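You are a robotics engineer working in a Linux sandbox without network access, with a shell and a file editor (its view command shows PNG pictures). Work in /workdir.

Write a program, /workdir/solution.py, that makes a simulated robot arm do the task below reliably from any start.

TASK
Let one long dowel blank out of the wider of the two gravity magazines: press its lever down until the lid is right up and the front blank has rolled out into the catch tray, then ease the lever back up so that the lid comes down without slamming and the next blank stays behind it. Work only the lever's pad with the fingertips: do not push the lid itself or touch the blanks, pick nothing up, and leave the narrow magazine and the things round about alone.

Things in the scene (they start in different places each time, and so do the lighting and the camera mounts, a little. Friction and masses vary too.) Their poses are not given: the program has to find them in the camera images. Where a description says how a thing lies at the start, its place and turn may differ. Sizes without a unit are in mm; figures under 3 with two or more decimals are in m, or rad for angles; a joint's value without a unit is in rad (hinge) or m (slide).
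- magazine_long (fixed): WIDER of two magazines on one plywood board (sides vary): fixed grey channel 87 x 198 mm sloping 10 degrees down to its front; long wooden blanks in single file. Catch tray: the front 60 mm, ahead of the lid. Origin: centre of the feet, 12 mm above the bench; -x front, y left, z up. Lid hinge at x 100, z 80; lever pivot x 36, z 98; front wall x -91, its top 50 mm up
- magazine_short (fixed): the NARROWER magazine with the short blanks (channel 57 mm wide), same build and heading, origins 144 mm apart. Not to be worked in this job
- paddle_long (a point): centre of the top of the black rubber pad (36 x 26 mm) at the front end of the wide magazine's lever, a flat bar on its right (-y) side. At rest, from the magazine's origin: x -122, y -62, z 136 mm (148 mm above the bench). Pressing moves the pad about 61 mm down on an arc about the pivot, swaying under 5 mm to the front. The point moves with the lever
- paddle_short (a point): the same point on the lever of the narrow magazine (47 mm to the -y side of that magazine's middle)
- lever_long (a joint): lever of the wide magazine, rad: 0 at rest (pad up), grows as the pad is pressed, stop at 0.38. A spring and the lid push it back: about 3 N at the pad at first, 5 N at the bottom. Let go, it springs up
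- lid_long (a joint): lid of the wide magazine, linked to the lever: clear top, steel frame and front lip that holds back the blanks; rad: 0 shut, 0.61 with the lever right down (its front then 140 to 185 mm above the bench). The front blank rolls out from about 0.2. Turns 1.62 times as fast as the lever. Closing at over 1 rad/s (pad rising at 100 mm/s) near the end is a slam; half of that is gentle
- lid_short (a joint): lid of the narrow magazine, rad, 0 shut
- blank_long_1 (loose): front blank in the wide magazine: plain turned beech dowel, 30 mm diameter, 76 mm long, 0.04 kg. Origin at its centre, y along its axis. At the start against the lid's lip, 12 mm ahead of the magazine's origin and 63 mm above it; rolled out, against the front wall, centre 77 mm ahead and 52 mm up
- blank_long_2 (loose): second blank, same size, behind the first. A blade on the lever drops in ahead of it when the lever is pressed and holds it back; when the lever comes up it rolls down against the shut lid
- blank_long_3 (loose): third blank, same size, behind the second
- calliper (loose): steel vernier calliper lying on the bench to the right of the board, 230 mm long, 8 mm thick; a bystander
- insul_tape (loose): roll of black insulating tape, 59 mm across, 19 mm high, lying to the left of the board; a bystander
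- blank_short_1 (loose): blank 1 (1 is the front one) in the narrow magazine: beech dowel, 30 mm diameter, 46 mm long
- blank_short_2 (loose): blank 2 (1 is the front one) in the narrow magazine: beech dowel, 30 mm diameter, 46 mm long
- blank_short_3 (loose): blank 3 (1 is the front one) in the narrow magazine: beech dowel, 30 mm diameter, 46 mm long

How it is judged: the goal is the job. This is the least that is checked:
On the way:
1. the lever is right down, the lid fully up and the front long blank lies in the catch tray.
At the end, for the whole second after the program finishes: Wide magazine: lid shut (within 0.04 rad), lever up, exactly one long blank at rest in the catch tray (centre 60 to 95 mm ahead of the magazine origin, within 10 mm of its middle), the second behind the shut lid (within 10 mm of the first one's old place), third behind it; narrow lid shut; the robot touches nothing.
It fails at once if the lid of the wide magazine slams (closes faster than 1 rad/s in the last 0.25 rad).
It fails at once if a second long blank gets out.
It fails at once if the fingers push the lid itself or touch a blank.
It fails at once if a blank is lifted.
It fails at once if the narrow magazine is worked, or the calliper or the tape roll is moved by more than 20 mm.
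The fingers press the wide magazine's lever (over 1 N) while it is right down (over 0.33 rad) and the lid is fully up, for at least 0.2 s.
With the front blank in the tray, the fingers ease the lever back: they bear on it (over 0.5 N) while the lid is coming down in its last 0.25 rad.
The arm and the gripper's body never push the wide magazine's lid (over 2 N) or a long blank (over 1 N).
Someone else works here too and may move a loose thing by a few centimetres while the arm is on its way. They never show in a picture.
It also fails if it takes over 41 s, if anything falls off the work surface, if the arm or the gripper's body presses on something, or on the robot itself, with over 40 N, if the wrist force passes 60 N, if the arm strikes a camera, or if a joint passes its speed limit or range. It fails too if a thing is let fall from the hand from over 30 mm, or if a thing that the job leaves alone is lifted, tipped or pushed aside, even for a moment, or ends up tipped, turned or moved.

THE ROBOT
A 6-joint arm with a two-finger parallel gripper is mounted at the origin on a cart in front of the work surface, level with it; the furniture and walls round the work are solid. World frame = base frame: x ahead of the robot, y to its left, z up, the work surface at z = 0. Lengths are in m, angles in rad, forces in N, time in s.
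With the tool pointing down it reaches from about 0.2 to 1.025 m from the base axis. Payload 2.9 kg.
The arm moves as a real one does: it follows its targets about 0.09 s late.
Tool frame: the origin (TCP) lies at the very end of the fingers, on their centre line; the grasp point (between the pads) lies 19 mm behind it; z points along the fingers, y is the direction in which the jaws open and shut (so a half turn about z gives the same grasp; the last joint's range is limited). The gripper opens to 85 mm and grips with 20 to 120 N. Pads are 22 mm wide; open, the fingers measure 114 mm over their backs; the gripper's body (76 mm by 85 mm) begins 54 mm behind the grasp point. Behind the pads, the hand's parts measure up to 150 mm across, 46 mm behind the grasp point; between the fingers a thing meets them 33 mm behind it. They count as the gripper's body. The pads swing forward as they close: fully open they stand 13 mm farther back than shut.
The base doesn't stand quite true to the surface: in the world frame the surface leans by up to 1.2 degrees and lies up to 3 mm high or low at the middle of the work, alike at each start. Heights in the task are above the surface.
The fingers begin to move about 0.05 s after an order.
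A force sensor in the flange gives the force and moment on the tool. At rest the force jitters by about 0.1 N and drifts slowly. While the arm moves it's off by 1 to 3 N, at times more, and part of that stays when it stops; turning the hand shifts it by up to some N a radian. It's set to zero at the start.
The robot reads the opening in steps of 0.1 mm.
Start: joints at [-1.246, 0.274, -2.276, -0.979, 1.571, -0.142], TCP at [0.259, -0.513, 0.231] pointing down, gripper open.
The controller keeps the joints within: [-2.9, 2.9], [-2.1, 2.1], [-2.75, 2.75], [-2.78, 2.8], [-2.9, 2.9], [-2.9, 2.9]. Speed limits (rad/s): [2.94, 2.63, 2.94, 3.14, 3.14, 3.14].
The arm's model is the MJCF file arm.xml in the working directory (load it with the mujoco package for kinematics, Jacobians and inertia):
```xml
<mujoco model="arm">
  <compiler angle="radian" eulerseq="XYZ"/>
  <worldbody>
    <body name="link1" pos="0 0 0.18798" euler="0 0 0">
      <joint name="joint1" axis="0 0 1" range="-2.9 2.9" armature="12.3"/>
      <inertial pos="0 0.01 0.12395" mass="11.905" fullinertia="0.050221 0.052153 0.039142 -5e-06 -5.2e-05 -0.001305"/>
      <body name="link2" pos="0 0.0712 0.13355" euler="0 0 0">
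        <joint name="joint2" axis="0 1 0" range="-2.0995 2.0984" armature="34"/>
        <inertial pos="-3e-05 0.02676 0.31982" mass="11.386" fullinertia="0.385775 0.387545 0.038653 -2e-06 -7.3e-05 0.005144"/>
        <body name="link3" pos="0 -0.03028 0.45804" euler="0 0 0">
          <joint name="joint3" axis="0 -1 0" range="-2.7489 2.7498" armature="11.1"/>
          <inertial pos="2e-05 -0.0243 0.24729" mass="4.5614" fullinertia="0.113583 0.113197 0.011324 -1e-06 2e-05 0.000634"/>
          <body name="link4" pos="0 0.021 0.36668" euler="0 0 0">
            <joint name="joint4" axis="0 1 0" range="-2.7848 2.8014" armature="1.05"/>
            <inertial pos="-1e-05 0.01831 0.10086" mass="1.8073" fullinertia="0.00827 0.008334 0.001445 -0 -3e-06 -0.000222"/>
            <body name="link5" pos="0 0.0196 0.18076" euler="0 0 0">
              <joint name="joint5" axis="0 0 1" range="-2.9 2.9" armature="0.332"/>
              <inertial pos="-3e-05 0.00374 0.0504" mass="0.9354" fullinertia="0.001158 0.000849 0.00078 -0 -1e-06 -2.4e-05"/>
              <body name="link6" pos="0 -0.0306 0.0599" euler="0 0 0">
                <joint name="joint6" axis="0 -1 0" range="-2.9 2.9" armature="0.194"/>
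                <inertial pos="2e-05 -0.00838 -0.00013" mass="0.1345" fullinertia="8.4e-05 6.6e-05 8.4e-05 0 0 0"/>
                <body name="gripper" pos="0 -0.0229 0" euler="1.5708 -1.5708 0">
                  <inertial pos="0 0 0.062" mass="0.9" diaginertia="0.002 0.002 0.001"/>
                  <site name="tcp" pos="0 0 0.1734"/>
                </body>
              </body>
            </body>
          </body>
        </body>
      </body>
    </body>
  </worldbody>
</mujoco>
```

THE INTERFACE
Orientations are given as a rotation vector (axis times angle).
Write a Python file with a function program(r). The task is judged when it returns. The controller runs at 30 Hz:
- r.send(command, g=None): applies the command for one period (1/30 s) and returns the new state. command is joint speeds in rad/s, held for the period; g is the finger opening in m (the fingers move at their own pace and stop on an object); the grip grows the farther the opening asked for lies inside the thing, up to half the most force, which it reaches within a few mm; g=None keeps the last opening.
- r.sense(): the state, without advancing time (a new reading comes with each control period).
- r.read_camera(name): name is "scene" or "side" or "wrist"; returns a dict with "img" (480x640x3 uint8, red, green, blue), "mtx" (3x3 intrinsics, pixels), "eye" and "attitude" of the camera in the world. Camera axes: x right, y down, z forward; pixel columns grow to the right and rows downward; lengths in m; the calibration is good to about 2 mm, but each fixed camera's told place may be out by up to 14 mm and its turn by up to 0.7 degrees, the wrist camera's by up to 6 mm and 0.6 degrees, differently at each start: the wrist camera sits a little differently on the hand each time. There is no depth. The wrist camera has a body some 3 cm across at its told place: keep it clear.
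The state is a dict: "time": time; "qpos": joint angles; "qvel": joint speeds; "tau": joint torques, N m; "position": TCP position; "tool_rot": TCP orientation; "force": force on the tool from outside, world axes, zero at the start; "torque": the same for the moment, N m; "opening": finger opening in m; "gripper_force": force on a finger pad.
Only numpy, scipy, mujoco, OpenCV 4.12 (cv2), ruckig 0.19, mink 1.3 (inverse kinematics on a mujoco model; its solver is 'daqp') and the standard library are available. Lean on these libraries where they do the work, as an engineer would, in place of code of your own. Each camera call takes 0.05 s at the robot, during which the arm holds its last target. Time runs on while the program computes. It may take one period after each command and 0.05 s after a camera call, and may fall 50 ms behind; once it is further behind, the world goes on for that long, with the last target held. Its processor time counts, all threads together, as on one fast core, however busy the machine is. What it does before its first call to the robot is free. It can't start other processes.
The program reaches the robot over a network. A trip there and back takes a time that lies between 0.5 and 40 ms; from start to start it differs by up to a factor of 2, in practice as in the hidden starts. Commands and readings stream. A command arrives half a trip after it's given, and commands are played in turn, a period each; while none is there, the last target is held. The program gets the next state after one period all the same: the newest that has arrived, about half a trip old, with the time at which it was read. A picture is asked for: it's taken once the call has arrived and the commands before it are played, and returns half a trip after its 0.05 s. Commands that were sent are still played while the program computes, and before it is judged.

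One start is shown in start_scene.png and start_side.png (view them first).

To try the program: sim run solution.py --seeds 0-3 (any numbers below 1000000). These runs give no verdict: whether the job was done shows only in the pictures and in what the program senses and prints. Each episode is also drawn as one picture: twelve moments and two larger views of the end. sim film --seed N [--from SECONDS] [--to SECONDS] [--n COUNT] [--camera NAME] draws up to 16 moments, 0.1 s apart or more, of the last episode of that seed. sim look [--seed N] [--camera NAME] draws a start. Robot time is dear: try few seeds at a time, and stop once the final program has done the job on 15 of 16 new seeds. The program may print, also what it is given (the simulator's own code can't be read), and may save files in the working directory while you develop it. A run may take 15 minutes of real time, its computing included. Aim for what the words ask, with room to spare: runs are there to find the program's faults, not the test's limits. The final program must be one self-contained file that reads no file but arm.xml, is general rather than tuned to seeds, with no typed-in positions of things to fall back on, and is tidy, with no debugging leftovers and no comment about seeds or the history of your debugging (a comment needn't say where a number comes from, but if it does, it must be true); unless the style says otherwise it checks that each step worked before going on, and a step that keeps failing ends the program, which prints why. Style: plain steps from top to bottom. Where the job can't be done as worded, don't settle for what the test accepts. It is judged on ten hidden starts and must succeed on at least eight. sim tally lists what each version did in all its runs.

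View /workdir/start_scene.png

View /workdir/start_side.png

```bash
cd /workdir; ls -la; sim --help; sim run --help; sim look --help; sim film --help; nproc
```

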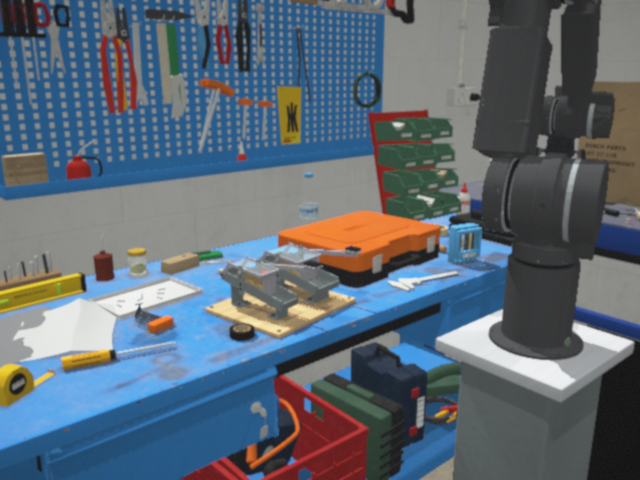

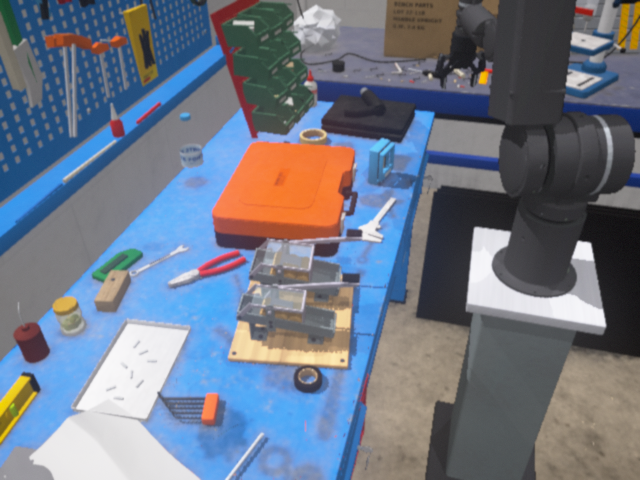

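```text
total 852
drwxr-xr-x  3 agent agent   4096 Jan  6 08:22 .
drwxr-xr-x 23 root  root    4096 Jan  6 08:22 ..
-rw-r--r--  1 agent agent   2091 Jan  1  1970 arm.xml
drwxr-xr-x  2 agent agent   4096 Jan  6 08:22 pics
-rw-r--r--  1 agent agent 426870 Jan  1  1970 start_scene.png
-rw-r--r--  1 agent agent 422339 Jan  1  1970 start_side.png
usage: sim [-h] {run,look,film,tally} ...

positional arguments:
  {run,look,film,tally}

options:
  -h, --help            show this help message and exit
usage: sim run [-h] [--seeds SEEDS] [--film] program

positional arguments:
  program

options:
  -h, --help     show this help message and exit
  --seeds SEEDS
  --film
usage: sim look [-h] [--seed SEED] [--camera CAMERA]

options:
  -h, --help       show this help message and exit
  --seed SEED
  --camera CAMERA
usage: sim film [-h] [--seed SEED] [--from START] [--to STOP] [--n N]
                [--camera CAMERA]

options:
  -h, --help       show this help message and exit
  --seed SEED
  --from START
  --to STOP
  --n N
  --camera CAMERA
4
```

```bash
cd /workdir; for s in 1 2 3; do sim look --seed $s; done; sim look --seed 1 --camera wrist; ls pics; python -c "import matplotlib; print(matplotlib.__version__)"; which python; sim tally
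```

```text
picture: /workdir/pics/look_1.png
picture: /workdir/pics/look_2.png
picture: /workdir/pics/look_3.png
picture: /workdir/pics/look_4.png
look_1.png
look_2.png
look_3.png
look_4.png
/bin/python
no runs yet
Traceback (most recent call last):
  File "<string>", line 1, in <module>
    import matplotlib; print(matplotlib.__version__)
    ^^^^^^^^^^^^^^^^^
ModuleNotFoundError: No module named 'matplotlib'
```

View /workdir/pics/look_1.png

View /workdir/pics/look_2.png

View /workdir/pics/look_3.png

View /workdir/pics/look_4.png

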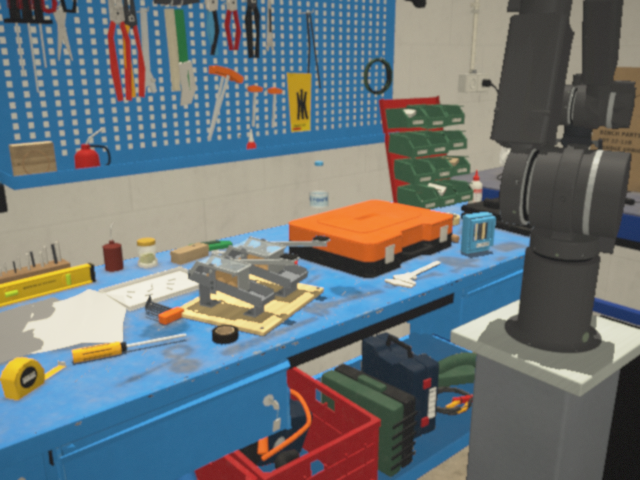

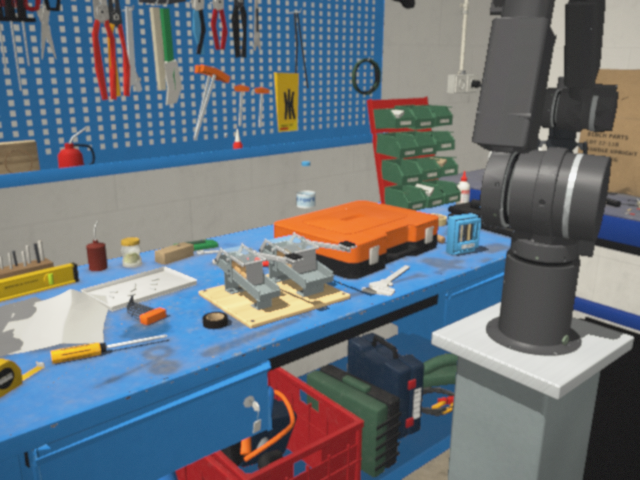

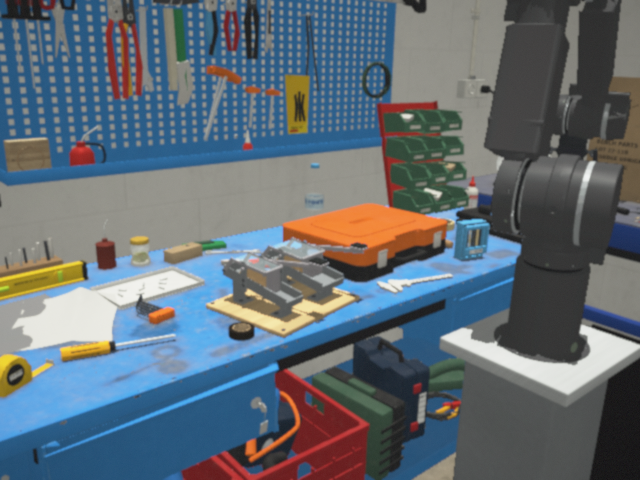

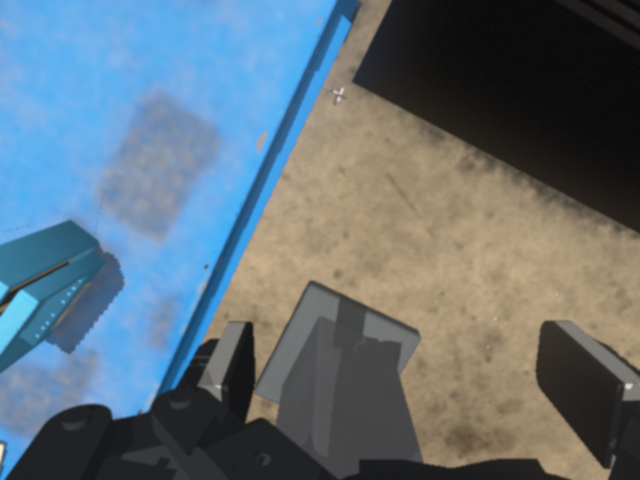

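```bash
cd /workdir; mkdir -p dev; cat > dev/p0.py <<'E'
import numpy as np, pickle
from scipy.spatial.transform import Rotation as R
def program(r):
    s=r.sense(); print(s)
    out={}
    for n in ("scene","side","wrist"):
        c=r.read_camera(n); out[n]=c
        print(n,c['mtx'],c['eye'],c['attitude'], list(c))
    Rt=R.from_rotvec(s['tool_rot'])
    print(Rt.as_matrix())
    print(Rt.inv().apply(c['eye']-s['position']),(Rt.inv()*R.from_rotvec(c['attitude'])).as_matrix())
    pickle.dump(out,open('/workdir/dev/p0.pkl','wb'))
E
sim run dev/p0.py --seeds 1; ls dev
```

```text
seed 1: ran (1.46 s)
  peaks (forces smoothed over 0.04 s; joint_speed as a share of its limit): {'wrist_N': 0.02, 'joint_speed': 0.0}
  printed:
    {'time': 0.0, 'qpos': array([-1.24630316,  0.2742907 , -2.27619866, -0.97847019,  1.57079976,
           -0.14229839]), 'qvel': array([-0.00038559,  0.00044616, -0.0019984 , -0.0005539 ,  0.00228236,
            0.00200997]), 'tau': array([ 2.09922439e-01, -3.92748137e+01,  2.82358621e+01, -6.37355346e+00,
            2.03851415e-02,  1.19470548e-02]), 'position': array([ 0.25861332, -0.51311652,  0.23078917]), 'tool_rot': array([-2.67432258e+00,  1.64701815e+00,  1.47234274e-03]), 'force': array([0., 0., 0.]), 'torque': array([0.00703761, 0.00469147, 0.00265185]), 'gripper_force': 0.0, 'opening': 0.08534599999999999}
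    scene [[603.46207246   0.         321.19550019]
     [  0.         603.46207246 246.94411356]
     [  0.           0.           1.        ]] [-0.56995012  1.14773013  0.5896951 ] [-0.92287335  2.01342273 -1.44197866] ['img', 'mtx', 'eye', 'attitude']
    side [[560.71737039   0.         313.56326376]
     [  0.         560.71737039 243.90521216]
     [  0.           0.           1.        ]] [0.24710324 1.19134452 0.93342286] [-0.35112844  2.71180949 -1.3231877 ] ['img', 'mtx', 'eye', 'attitude']
    wrist [[468.47986752   0.         326.24607013]
     [  0.         468.47986752 242.79108563]
     [  0.           0.           1.        ]] [ 0.3103327  -0.55943647  0.37379444] [ 0.70725069 -2.97383323 -0.3905233 ] ['img', 'mtx', 'eye', 'attitude']
    [[ 4.50023179e-01 -8.93016791e-01 -3.86618961e-04]
     [-8.93016055e-01 -4.50023311e-01  1.16012113e-03]
     [-1.20999520e-03 -1.76824462e-04 -9.99999252e-01]]
    [ 0.06446634 -0.0253665  -0.1430789 ] [[ 1.46172674e-04 -9.66423599e-01 -2.56954095e-01]
     [ 9.99999984e-01  1.67392823e-04 -6.07100749e-05]
     [ 1.01683920e-04 -2.56954082e-01  9.66423608e-01]]
1 run
p0.pkl
p0.py
```

```bash
cd /workdir; cat > dev/a.py <<'E'
import numpy as np,pickle,cv2
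from scipy.spatial.transform import Rotation as R
o=pickle.load(open('dev/p0.pkl','rb'))
c=o['side']
cv2.imwrite('dev/v.png',cv2.resize(c['img'][200:440,150:450,::-1],None,fx=4,fy=4,interpolation=cv2.INTER_CUBIC))
for p in [(290,320),(230,360),(350,360),(350,280)]:
    d=R.from_rotvec(c['attitude']).apply(np.linalg.solve(c['mtx'],[*p,1]))
    print(c['eye']+d*(0.012-c['eye'][2])/d[2])
E
python dev/a.py
```

View /workdir/dev/v.png

```text
[0.51690402 0.33496559 0.012     ]
[0.60594777 0.47935804 0.012     ]
[0.36161204 0.41426196 0.012     ]
[0.41261917 0.1658583  0.012     ]
```

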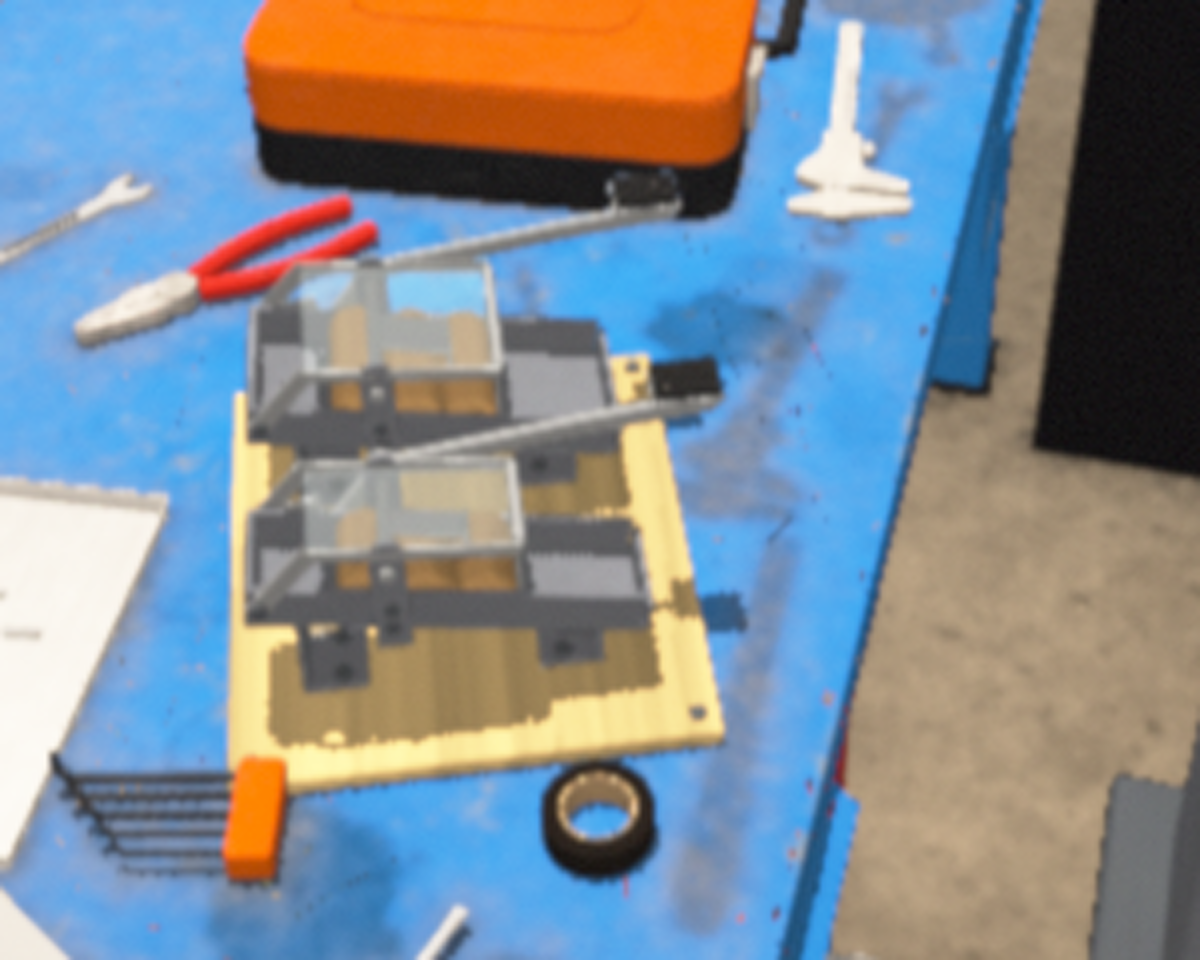

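```bash
cd /workdir; cat > dev/p1.py <<'E'
import numpy as np, pickle, mujoco, mink, time
from ruckig import Ruckig, InputParameter, Trajectory
from scipy.spatial.transform import Rotation as R
DT=1/30
M=mujoco.MjModel.from_xml_path('arm.xml')
cfg=mink.Configuration(M); task=mink.FrameTask('tcp','site',1.0,1.0)
def ik(p,rot,q):
    cfg.update(q); task.set_target(mink.SE3.from_rotation_and_translation(mink.SO3.from_matrix(rot.as_matrix()),np.array(p)))
    for i in range(50):
        cfg.integrate_inplace(mink.solve_ik(cfg,[task],1.0,'daqp',1e-3),1.0)
        if np.linalg.norm(task.compute_error(cfg))<1e-5: break
    return cfg.q.copy()
def down(y): return R.from_euler('z',y)*R.from_euler('x',np.pi)
def program(r):
    s=r.sense(); q=s['qpos'].copy(); out=[]
    fixed={n:r.read_camera(n) for n in('scene','side')}
    def move(qg):
        nonlocal q
        i=InputParameter(6); i.current_position=q; i.target_position=qg; i.max_velocity=[1.2]*6;i.max_acceleration=[2.5]*6;i.max_jerk=[10]*6
        t=Trajectory(6); Ruckig(6).calculate(i,t)
        for k in range(1,int(t.duration/DT)+2):
            qn=np.array(t.at_time(min(k*DT,t.duration))[0]); s=r.send((qn-q)/DT,0.0); q=qn
        for k in range(10): s=r.send(np.zeros(6))
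        return s
    q1=ik([0.26,-0.51,0.36],R.from_rotvec(s['tool_rot']),q); move(q1)
    qs=q1.copy(); qs[0]=0.6
    for p,y in [([0.48,0.30,0.36],0),([0.46,0.30,0.26],0),([0.42,0.22,0.24],0),([0.42,0.36,0.24],0),([0.42,0.30,0.26],1.5)]:
        qs=ik(p,down(y),qs); s=move(qs); c=r.read_camera('wrist'); out.append((s,c))
        print(s['time'],qs.round(2),(s['position']-p).round(4),s['force'].round(2),s['opening'])
    pickle.dump((fixed,out),open('/workdir/dev/p1_%d.pkl'%int(time.time()),'wb'))
E
sim run dev/p1.py --seeds 1; ls dev
cat > dev/m.py <<'E'
import pickle,cv2,sys,numpy as np
f,o=pickle.load(open(sys.argv[1],'rb'))
im=[c['img'][:,:,::-1] for s,c in o]+[f['side']['img'][:,:,::-1]]
cv2.imwrite('dev/v.png',np.vstack([np.hstack(im[:3]),np.hstack(im[3:6])]))
E
python dev/m.py dev/p1_*.pkl
```

View /workdir/dev/v.png

```text
seed 1: ran (11.89 s)
  peaks (forces smoothed over 0.04 s; joint_speed as a share of its limit): {'wrist_N': 1.53, 'joint_speed': 0.41}
  printed:
    4.0333 [ 0.41  0.02 -2.11 -0.55  1.57  0.41] [-0.0006  0.0006 -0.0001] [ 2.37  5.98 -0.22] 0.0
    5.4917 [ 0.43  0.16 -2.31 -0.9   1.57  0.43] [-0.0006 -0.0004 -0.0002] [2.82 6.14 0.15] 0.0
    6.775 [ 0.31  0.07 -2.51 -1.01  1.57  0.31] [0.0006 0.0004 0.0008] [ 3.06  6.19 -0.05] 0.0
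    8.0917 [ 0.56  0.22 -2.32 -0.97  1.57  0.56] [ 0.0004 -0.0002  0.0002] [2.6  5.73 0.72] 0.0
    10.5417 [ 0.46  0.1  -2.39 -0.91  1.57 -1.04] [0.0005 0.0005 0.0006] [-4.04 11.08  0.  ] 0.0
seed 1 drawn, picture: /workdir/pics/film_2_1.png
1 run
a.py
p0.pkl
p0.py
p1.py
p1_1799223931.pkl
v.png
```

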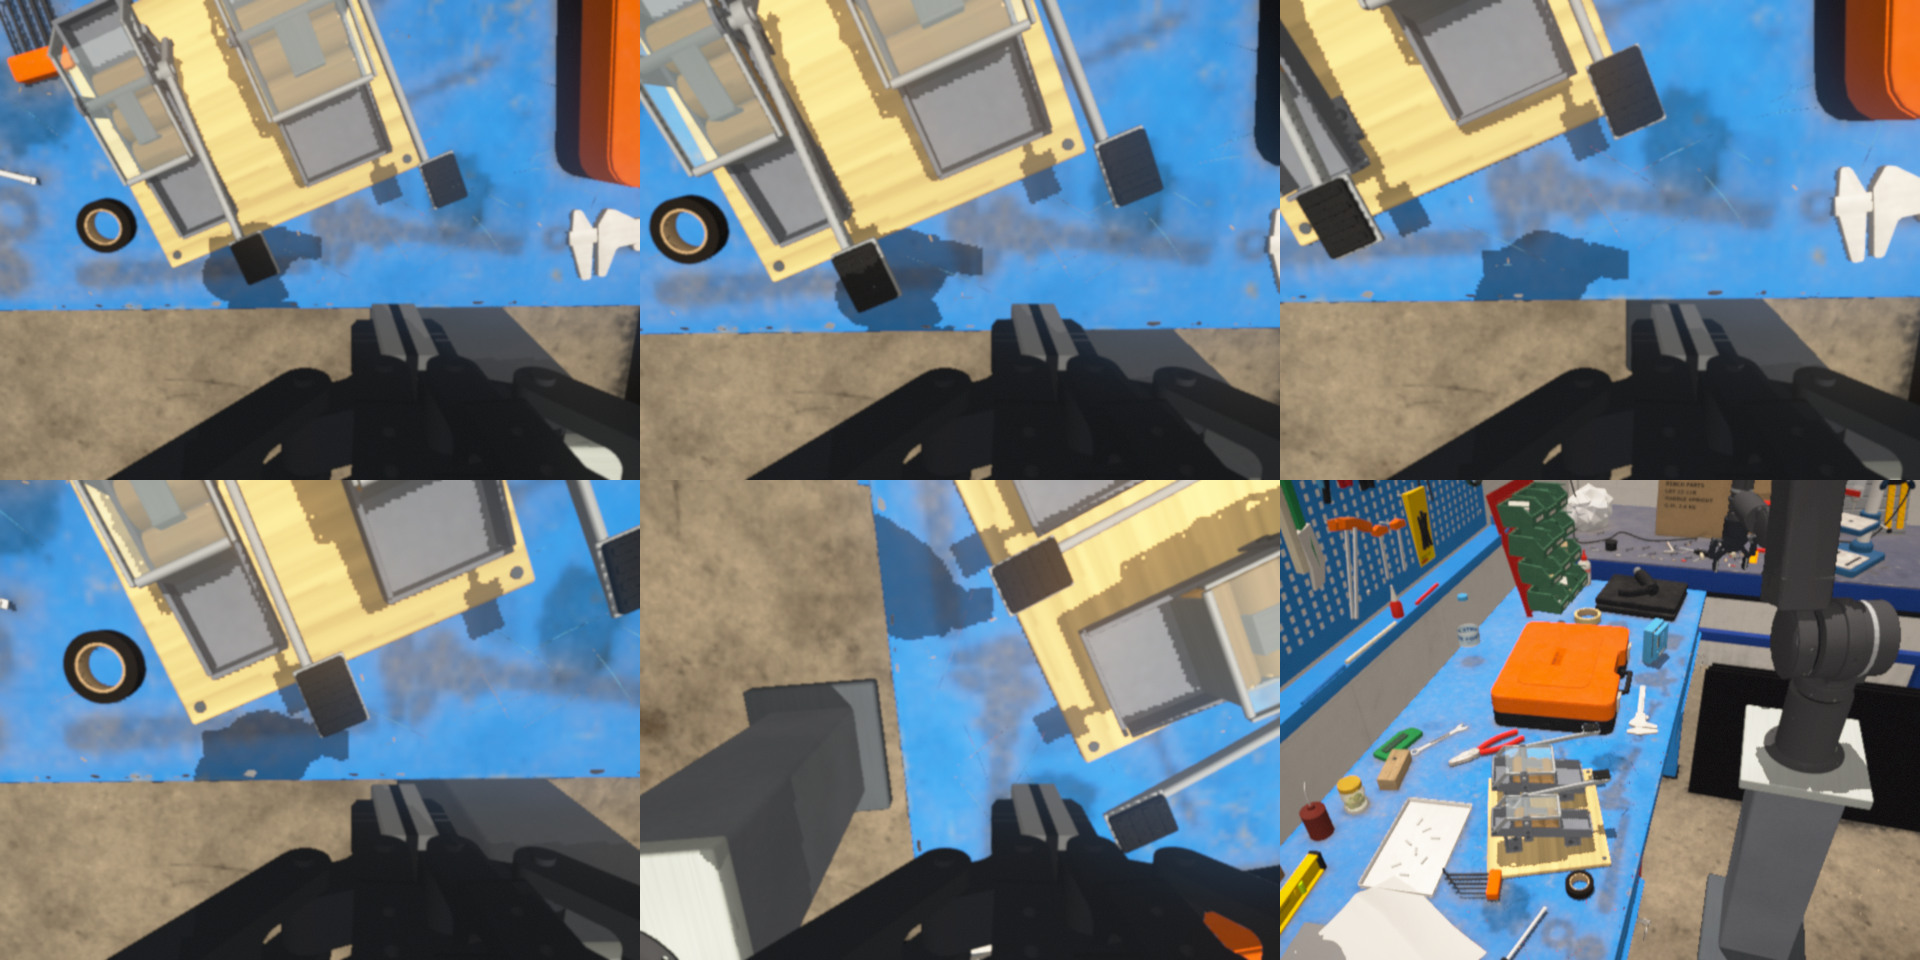

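```bash
cd /workdir; cat > solution.py <<'E'
"""Let one long blank out of the wide magazine by pressing its lever and easing it back."""
import itertools

import cv2
import mink
import mujoco
import numpy as np
from ruckig import InputParameter, Ruckig, Trajectory
from scipy.spatial.transform import Rotation

DT = 1 / 30
UP = np.array([0.0, 0.0, 1.0])

# The wide magazine in its own frame (x back, y left), heights above the bench.
BOARD_TOP = 0.012
PAD = np.array([-0.122, -0.062, 0.148])
PIVOT = np.array([0.036, -0.062, 0.110])
BLANK_IN_TRAY = np.array([-0.077, 0.0, 0.064])
BLANK_AT_LIP = np.array([-0.012, 0.0, 0.075])
PAD_SIZE = np.array([0.026, 0.036])
LEVER_STOP = 0.38
LEVER_LENGTH = np.linalg.norm(PAD - PIVOT)
# The levers stand 62 mm (wide) and 47 mm (narrow) right of their magazines, which are
# 144 mm apart, so the gap between the pads tells on which side the wide magazine is.
PAD_GAP_WIDE_RIGHT = 0.159
PAD_GAP_WIDE_LEFT = 0.129

SURVEY_HEIGHT = 0.55    # of the wrist camera, to see both pads
CLOSE_HEIGHT = 0.37     # of the wrist camera, to measure one pad
CLEAR_ANGLE = -0.12     # lever angle at which the fingertips are well above the pad
SLOW_ANGLE = 0.31       # from here on the fingers feel for the stop
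PRESS_SPEED = 0.045
FEEL_SPEED = 0.008
EASE_SPEED = 0.035
STOP_FORCE = 10.0       # the spring alone gives 5 N at most
JAM_FORCE = 20.0
TRIES = 3


class StepFailed(Exception):
    pass


def pointing_down(yaw):
    """Tool orientation with the fingers down and the tool's x (the camera's side) at yaw."""
    return Rotation.from_euler("xz", [np.pi, yaw])


def profile(start, goal, speed, acceleration):
    """Jerk-limited positions from start to goal, one for each control period."""
    start, goal = np.atleast_1d(start), np.atleast_1d(goal)
    n = len(start)
    request, trajectory = InputParameter(n), Trajectory(n)
    request.current_position, request.target_position = start, goal
    request.max_velocity = [speed] * n
    request.max_acceleration = [acceleration] * n
    request.max_jerk = [5 * acceleration] * n
    Ruckig(n).calculate(request, trajectory)
    times = np.minimum(np.arange(DT, trajectory.duration + DT, DT), trajectory.duration)
    return [np.array(trajectory.at_time(t)[0]) for t in times]


class Arm:
    """Moves the arm, fingers shut, and keeps count of its joint targets."""

    def __init__(self, r):
        model = mujoco.MjModel.from_xml_path("arm.xml")
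        self.kinematics = mink.Configuration(model)
        self.task = mink.FrameTask("tcp", "site", position_cost=1.0, orientation_cost=1.0)
        self.r = r
        self.state = r.sense()
        self.target = np.array(self.state["qpos"])
        eye = r.read_camera("wrist")["eye"]
        tool = Rotation.from_rotvec(self.state["tool_rot"])
        self.camera_on_tool = tool.inv().apply(eye - self.state["position"])

    def joints_for(self, position, orientation):
        self.kinematics.update(self.target)
        self.task.set_target(mink.SE3.from_rotation_and_translation(
            mink.SO3.from_matrix(orientation.as_matrix()), position))
        for _ in range(100):
            error = np.linalg.norm(self.task.compute_error(self.kinematics))
            if error < 1e-5:
                return self.kinematics.q.copy()
            step = mink.solve_ik(self.kinematics, [self.task], 1.0, "daqp", damping=1e-4)
            self.kinematics.integrate_inplace(step, min(1.0, 0.2 / error))
        raise StepFailed(f"the arm cannot reach {position.round(3)}")

    def step(self, joints):
        self.state = self.r.send((joints - self.target) / DT, g=0.0)
        self.target = joints

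    def wait(self, seconds):
        """Hold still; returns the upward force on the tool over the last few periods."""
        forces = []
        for _ in range(round(seconds / DT)):
            self.step(self.target)
            forces.append(self.state["force"][2])
        return np.mean(forces[-4:])

    def move(self, position, orientation):
        for joints in profile(self.target, self.joints_for(position, orientation), 1.6, 3.0):
            self.step(joints)
        self.wait(0.3)
        miss = np.linalg.norm(self.state["position"] - position)
        if miss > 0.005:
            raise StepFailed(f"the arm stopped {miss * 1000:.0f} mm from its goal")

    def look_from(self, eye, yaw):
        orientation = pointing_down(yaw)
        self.move(eye - orientation.apply(self.camera_on_tool), orientation)
        return self.r.read_camera("wrist")


class Magazine:
    """The wide magazine, placed by its pad at rest and its heading."""

    def __init__(self, pad, yaw):
        self.pad, self.yaw = pad, yaw

    def to_world(self, points):
        return self.pad + Rotation.from_euler("z", self.yaw).apply(points - PAD)

    def pad_at(self, angle):
        return self.to_world(PIVOT + Rotation.from_euler("y", -angle).apply(PAD - PIVOT))


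def project(camera, points):
    """Pixels of world points (n x 3)."""
    rays = Rotation.from_rotvec(camera["attitude"]).inv().apply(points - camera["eye"])
    pixels = rays @ camera["mtx"].T
    return pixels[:, :2] / np.maximum(pixels[:, 2:], 1e-6)


def plan_view(camera, centre, half_width, cell):
    """The picture laid on the level plane through centre (columns along x, rows along y).

    Returns it with a function that turns its (column, row) into a world point.
    """
    size = round(2 * half_width / cell)

    def to_world(pixel):
        return centre + np.append(np.asarray(pixel) * cell - half_width, 0.0)

    world_to_camera = Rotation.from_rotvec(camera["attitude"]).as_matrix().T
    plane = np.column_stack([[cell, 0, 0], [0, cell, 0], to_world([0, 0]) - camera["eye"]])
    view = cv2.warpPerspective(camera["img"], camera["mtx"] @ world_to_camera @ plane,
                               (size, size), flags=cv2.INTER_LINEAR | cv2.WARP_INVERSE_MAP)
    return view, to_world


def wood_mask(image):
    hsv = cv2.cvtColor(image, cv2.COLOR_RGB2HSV)
    return cv2.inRange(hsv, (10, 55, 60), (32, 175, 255)) > 0


def find_board(cameras):
    """Rough middle of the board: the board-sized patch that looks wooden to every camera."""
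    score = 1.0
    for camera in cameras:
        view, to_world = plan_view(camera, np.array([0.5, 0.0, BOARD_TOP]), 0.8, 0.005)
        score = score * cv2.blur(wood_mask(view).astype(np.float32), (60, 60))
    if score.max() < 0.01:
        return None
    _, patches = cv2.connectedComponents((score > 0.6 * score.max()).astype(np.uint8))
    rows, columns = np.nonzero(patches == patches.flat[score.argmax()])
    return to_world([columns.mean(), rows.mean()])


def find_pads(camera, centre, half_width):
    """Centres of the dark, pad-sized rectangles at the height of a pad at rest."""
    cell = 0.0005
    view, to_world = plan_view(camera, np.append(centre[:2], PAD[2]), half_width, cell)
    brightness = cv2.GaussianBlur(view.max(axis=2), (5, 5), 0)
    kernel = cv2.getStructuringElement(cv2.MORPH_ELLIPSE, (17, 17))
    brightness = cv2.morphologyEx(brightness, cv2.MORPH_CLOSE, kernel)
    pads = []
    for level in range(25, 150, 8):
        dark = (brightness < level).astype(np.uint8)
        for outline in cv2.findContours(dark, cv2.RETR_EXTERNAL, cv2.CHAIN_APPROX_SIMPLE)[0]:
            middle, sides, _ = cv2.minAreaRect(outline)
            if np.abs(np.sort(sides) * cell - PAD_SIZE).max() > 0.0045:
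                continue
            if cv2.contourArea(outline) < 0.85 * sides[0] * sides[1]:
                continue
            point = to_world(middle)
            same = [pad for pad in pads if np.linalg.norm(pad[0] - point) < 0.008]
            if same:
                same[0].append(point)
            else:
                pads.append([point])
    return [np.median(pad, axis=0) for pad in pads]


def find_magazine(camera, board):
    """The wide magazine, from the one pair of pads that fits the board; None without one."""
    found = []
    for right, left in itertools.permutations(find_pads(camera, board, 0.28), 2):
        gap = np.linalg.norm(left - right)
        back = np.cross(left - right, UP) / gap
        if not 0.03 < back @ (board - right) < 0.22:
            continue
        for pad, expected in ((right, PAD_GAP_WIDE_RIGHT), (left, PAD_GAP_WIDE_LEFT)):
            if abs(gap - expected) < 0.009:
                found.append(Magazine(pad, np.arctan2(back[1], back[0])))
    return found[0] if len(found) == 1 else None


def wood_share(camera, magazine, centre):
    """Share of the middle of a blank's place that looks wooden."""
    spots = [centre + [x, y, 0.0] for x in np.linspace(-0.005, 0.005, 5)
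             for y in np.linspace(-0.022, 0.022, 15)]
    pixels = project(camera, magazine.to_world(np.array(spots))).astype(np.float32)
    return wood_mask(cv2.remap(camera["img"], pixels[None], None, cv2.INTER_LINEAR)).mean()
E
cat > dev/t.py <<'E'
import sys; sys.path.insert(0,'.')
from solution import *
import pickle,time,glob
f,o=pickle.load(open(glob.glob('dev/p1_*.pkl')[0],'rb'))
t=time.time();b=find_board(f.values());print(b,time.time()-t)
ims=[]
for c in f.values():
    v,_=plan_view(c,np.array([0.5,0,BOARD_TOP]),0.8,0.005); m=wood_mask(v); v2=v.copy(); v2[m]=(255,0,255); ims+=[v,v2]
cv2.imwrite('dev/v.png',cv2.resize(np.hstack(ims)[:,:,::-1],None,fx=1.5,fy=1.5))
for s,c in o:
    t=time.time();print(np.round(find_pads(c,b,0.28),4),time.time()-t)
    m=find_magazine(c,b)
    if m: print('  ',m.pad,m.yaw,m.to_world(np.array([0,0.072,0])),wood_share(c,m,BLANK_IN_TRAY),wood_share(c,m,BLANK_AT_LIP))
for n in ['pics/look_1.png','pics/look_2.png','pics/look_3.png','start_scene.png']: pass
cv2.imwrite('dev/w.png',cv2.resize(o[4][1]['img'][:,300:,::-1],None,fx=2.5,fy=2.5,interpolation=cv2.INTER_CUBIC))
E
python dev/t.py
```

View /workdir/dev/v.png

```text
[0.48292657 0.42957163 0.012     ] 0.004660844802856445
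[[0.4356 0.3837 0.148 ]
 [0.4979 0.2371 0.148 ]] 0.05077695846557617
   [0.49785116 0.23712458 0.148     ] 0.4016557504994724 [5.57755439e-01 4.08155214e-01 2.77555756e-17] 0.0 1.0
[[0.4351 0.3833 0.148 ]
 [0.4977 0.2368 0.148 ]] 0.049231529235839844
   [0.49768951 0.23679146 0.148     ] 0.4034667687049975 [0.55728395 0.4079303  0.        ] 0.0 1.0
[[0.4356 0.3845 0.148 ]
 [0.4974 0.2365 0.148 ]] 0.04854416847229004
   [0.49739107 0.23648576 0.148     ] 0.39557383016698155 [0.55833444 0.4071489  0.        ] 0.0 0.0
[] 0.047353267669677734
[[0.4344 0.3754 0.148 ]] 0.048860788345336914
```

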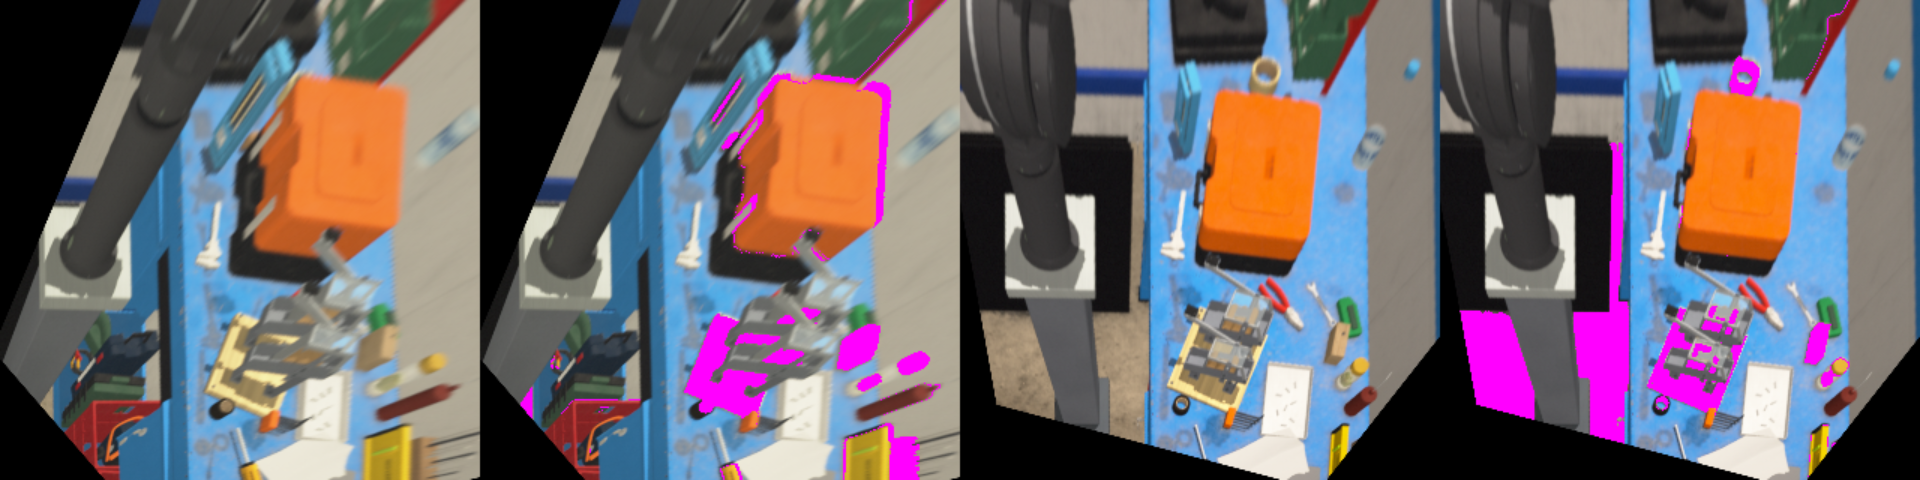

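```bash
cd /workdir; python - <<'E'
s=open('solution.py').read()
s=s.replace('''(size, size), flags=cv2.INTER_LINEAR | cv2.WARP_INVERSE_MAP)''','''(size, size), flags=cv2.INTER_LINEAR | cv2.WARP_INVERSE_MAP,
                               borderValue=(255, 255, 255))''')
a=s.index('def find_board'); b=s.index('def find_pads')
s=s[:a]+'''def find_board(cameras):
    """Rough middle of the board: the largest patch that looks wooden to every camera."""
    cell = 0.005
    wood = True
    for camera in cameras:
        view, to_world = plan_view(camera, BOARD_TOP * UP, WORK_RADIUS, cell)
        wood = wood & (cv2.dilate(wood_mask(view).astype(np.uint8), np.ones((5, 5))) > 0)
    rows, columns = np.nonzero(wood)
    if len(rows) == 0:
        return None
    density = cv2.GaussianBlur(wood.astype(np.float32), (0, 0), 0.08 / cell)
    row, column = np.unravel_index(density.argmax(), density.shape)
    near = np.hypot(rows - row, columns - column) * cell < 0.22
    if near.sum() * cell ** 2 < 0.008:
        return None
    return to_world([columns[near].mean(), rows[near].mean()])


'''+s[b:]
s=s.replace("cv2.GaussianBlur(view.max(axis=2), (5, 5), 0)","cv2.medianBlur(view.max(axis=2), 5)")
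s=s.replace("SURVEY_HEIGHT =","WORK_RADIUS = 0.85      # the board is sought this far from the base\nSURVEY_HEIGHT =")
s+='''

def locate_magazine(arm):
    """Find the board with the fixed cameras, then the two pads from above it."""
    for attempt in range(TRIES):
        board = find_board([arm.r.read_camera("scene"), arm.r.read_camera("side")])
        if board is not None:
            break
    else:
        raise StepFailed("the board is not in the pictures")
    bearing = np.arctan2(board[1], board[0])
    for shift in ([-0.03, -0.04], [-0.06, -0.11], [0.02, 0.04]):
        eye = board * [1, 1, 0] + Rotation.from_euler("z", bearing).apply([*shift, SURVEY_HEIGHT])
        magazine = find_magazine(arm.look_from(eye, bearing), board)
        if magazine is not None:
            return magazine
    raise StepFailed("no pair of lever pads is to be seen on the board")


def measure_pad(arm, magazine):
    """Sight the pad from above, twice, half a turn apart: the camera's mounting error cancels."""
    for attempt in range(TRIES):
        eye = np.append(magazine.pad[:2], CLOSE_HEIGHT + 0.03 * attempt)
        sightings = []
        for turn in (np.pi / 2, -np.pi / 2):
            camera = arm.look_from(eye, magazine.yaw + turn)
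            sightings += find_pads(camera, magazine.pad, 0.045)
        print('DBG sight', np.round(sightings,4), magazine.pad)
        if len(sightings) == 2 and np.linalg.norm(sightings[0] - sightings[1]) < 0.025:
            return Magazine(np.mean(sightings, axis=0), magazine.yaw)
    raise StepFailed("the close views of the pad do not agree")


def sweep(arm, magazine, start, goal, speed, force_limit=np.inf):
    """Lead the fingertips along the pad's arc, unless the upward force passes force_limit.

    Returns the lever angle reached and whether the force ended the move.
    """
    for (angle,) in profile(start, goal, speed / LEVER_LENGTH, 0.25 / LEVER_LENGTH):
        arm.step(arm.joints_for(magazine.pad_at(angle), pointing_down(magazine.yaw)))
        if arm.state["force"][2] > force_limit:
            return angle, True
    return goal, False


def press(arm, magazine):
    """Press the lever on to its stop. Returns the angle reached and whether that is the stop."""
    unloaded = arm.wait(0.2)
    angle, jammed = sweep(arm, magazine, CLEAR_ANGLE, SLOW_ANGLE, PRESS_SPEED,
                          unloaded + JAM_FORCE)
    if jammed:
        return angle, False
    return sweep(arm, magazine, angle, LEVER_STOP + 0.07, FEEL_SPEED, unloaded + STOP_FORCE)


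def wait_for_blank(arm, magazine):
    """Hold the lever down until the blank shows in the tray, for a few seconds at most."""
    for _ in range(5):
        arm.wait(0.6)
        share = wood_share(arm.r.read_camera("wrist"), magazine, BLANK_IN_TRAY)
        print('DBG share', share)
        if share > 0.6:
            return


def dispense(arm):
    magazine = locate_magazine(arm)
    magazine = measure_pad(arm, magazine)
    print(f"pad at {magazine.pad.round(4)}, heading {magazine.yaw:.3f} rad")
    over_tray = np.append(magazine.to_world(np.array([-0.05, -0.02, 0.0]))[:2], CLOSE_HEIGHT)

    for attempt in range(TRIES):
        arm.move(magazine.pad_at(CLEAR_ANGLE), pointing_down(magazine.yaw))
        angle, at_stop = press(arm, magazine)
        print('DBG press', angle, at_stop, arm.state['time'])
        if at_stop:
            wait_for_blank(arm, magazine)
        sweep(arm, magazine, angle, CLEAR_ANGLE, EASE_SPEED)
        camera = arm.look_from(over_tray, magazine.yaw)
        if not at_stop:
            raise StepFailed(f"the lever's stop was not felt where it should be ({angle:.2f} rad)")
        in_tray = wood_share(camera, magazine, BLANK_IN_TRAY)
        print('DBG end', in_tray, wood_share(camera, magazine, BLANK_AT_LIP), wood_share(camera, magazine, np.array([-0.045,0,0.069])), find_pads(camera, magazine.pad, 0.045))
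        if in_tray > 0.6:
            break
        raise StepFailed("no blank")
    print("done")


def program(r):
    try:
        dispense(Arm(r))
    except StepFailed as reason:
        print(f"stopped: {reason}")
'''
open('solution.py','w').write(s)
E
python dev/t.py
cat > dev/wrap.py <<'E'
import sys
src=open('solution.py').read().replace('def program(r)','def _program(r)')
src+='''
class _Rec:
    def __init__(s,r): s.r=r; s.log=[]; s.pics=[]
    def sense(s): return s.r.sense()
    def send(s,c,g=None):
        st=s.r.send(c,g); s.log.append([st['time'],*st['position'],*st['force']]); return st
    def read_camera(s,n):
        c=s.r.read_camera(n); s.pics.append((n,c)); return c
def program(r):
    import pickle
    w=_Rec(r)
    try: _program(w)
    finally:
        tag='%.4f'%w.pics[0][1]['mtx'][0,0]
        print('tag',tag)
        pickle.dump((np.array(w.log),w.pics),open('/workdir/dev/run_%s.pkl'%tag,'wb'))
'''
open('dev/rec.py','w').write(src)
E
cat > dev/show.py <<'E'
import pickle,cv2,sys,numpy as np
log,p=pickle.load(open('dev/run_%s.pkl'%sys.argv[1],'rb'))
im=[c['img'][:,:,::-1] for n,c in p[2:]]
while len(im)%3: im.append(im[0]*0)
cv2.imwrite('dev/v.png',np.vstack([np.hstack(im[i:i+3]) for i in range(0,len(im),3)]))
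np.set_printoptions(suppress=True,linewidth=150)
if len(sys.argv)>2: print(log[log[:,3]<0.172][::int(sys.argv[2])].round(4))
E
python dev/wrap.py; sim run dev/rec.py --seeds 1
```

```text
[0.52912946 0.44160268 0.012     ] 0.008557558059692383
[[0.4356 0.3837 0.148 ]
 [0.4979 0.2372 0.148 ]] 0.051367998123168945
   [0.49785728 0.23715593 0.148     ] 0.4016332556540865 [0.55776541 0.40818522 0.        ] 0.0 1.0
[[0.4352 0.3833 0.148 ]
 [0.4977 0.2367 0.148 ]] 0.04958748817443848
   [0.49771594 0.23667856 0.148     ] 0.4030744392094163 [0.55737752 0.40779401 0.        ] 0.0 1.0
[[0.4355 0.3845 0.148 ]
 [0.4974 0.2365 0.148 ]] 0.049488067626953125
   [0.49739654 0.23645326 0.148     ] 0.3961050029085289 [5.58249241e-01 4.07148750e-01 2.77555756e-17] 0.0 0.0
[[0.4356 0.3828 0.148 ]] 0.04983854293823242
[[0.4345 0.3754 0.148 ]] 0.04824662208557129
seed 1: ran (5.66 s)
  peaks (forces smoothed over 0.04 s; joint_speed as a share of its limit): {'wrist_N': 2.09, 'joint_speed': 0.55}
  printed:
    stopped: the arm cannot reach [0.447 0.284 0.227]
    tag 468.4799
seed 1 drawn, picture: /workdir/pics/film_3_1.png
1 run
```

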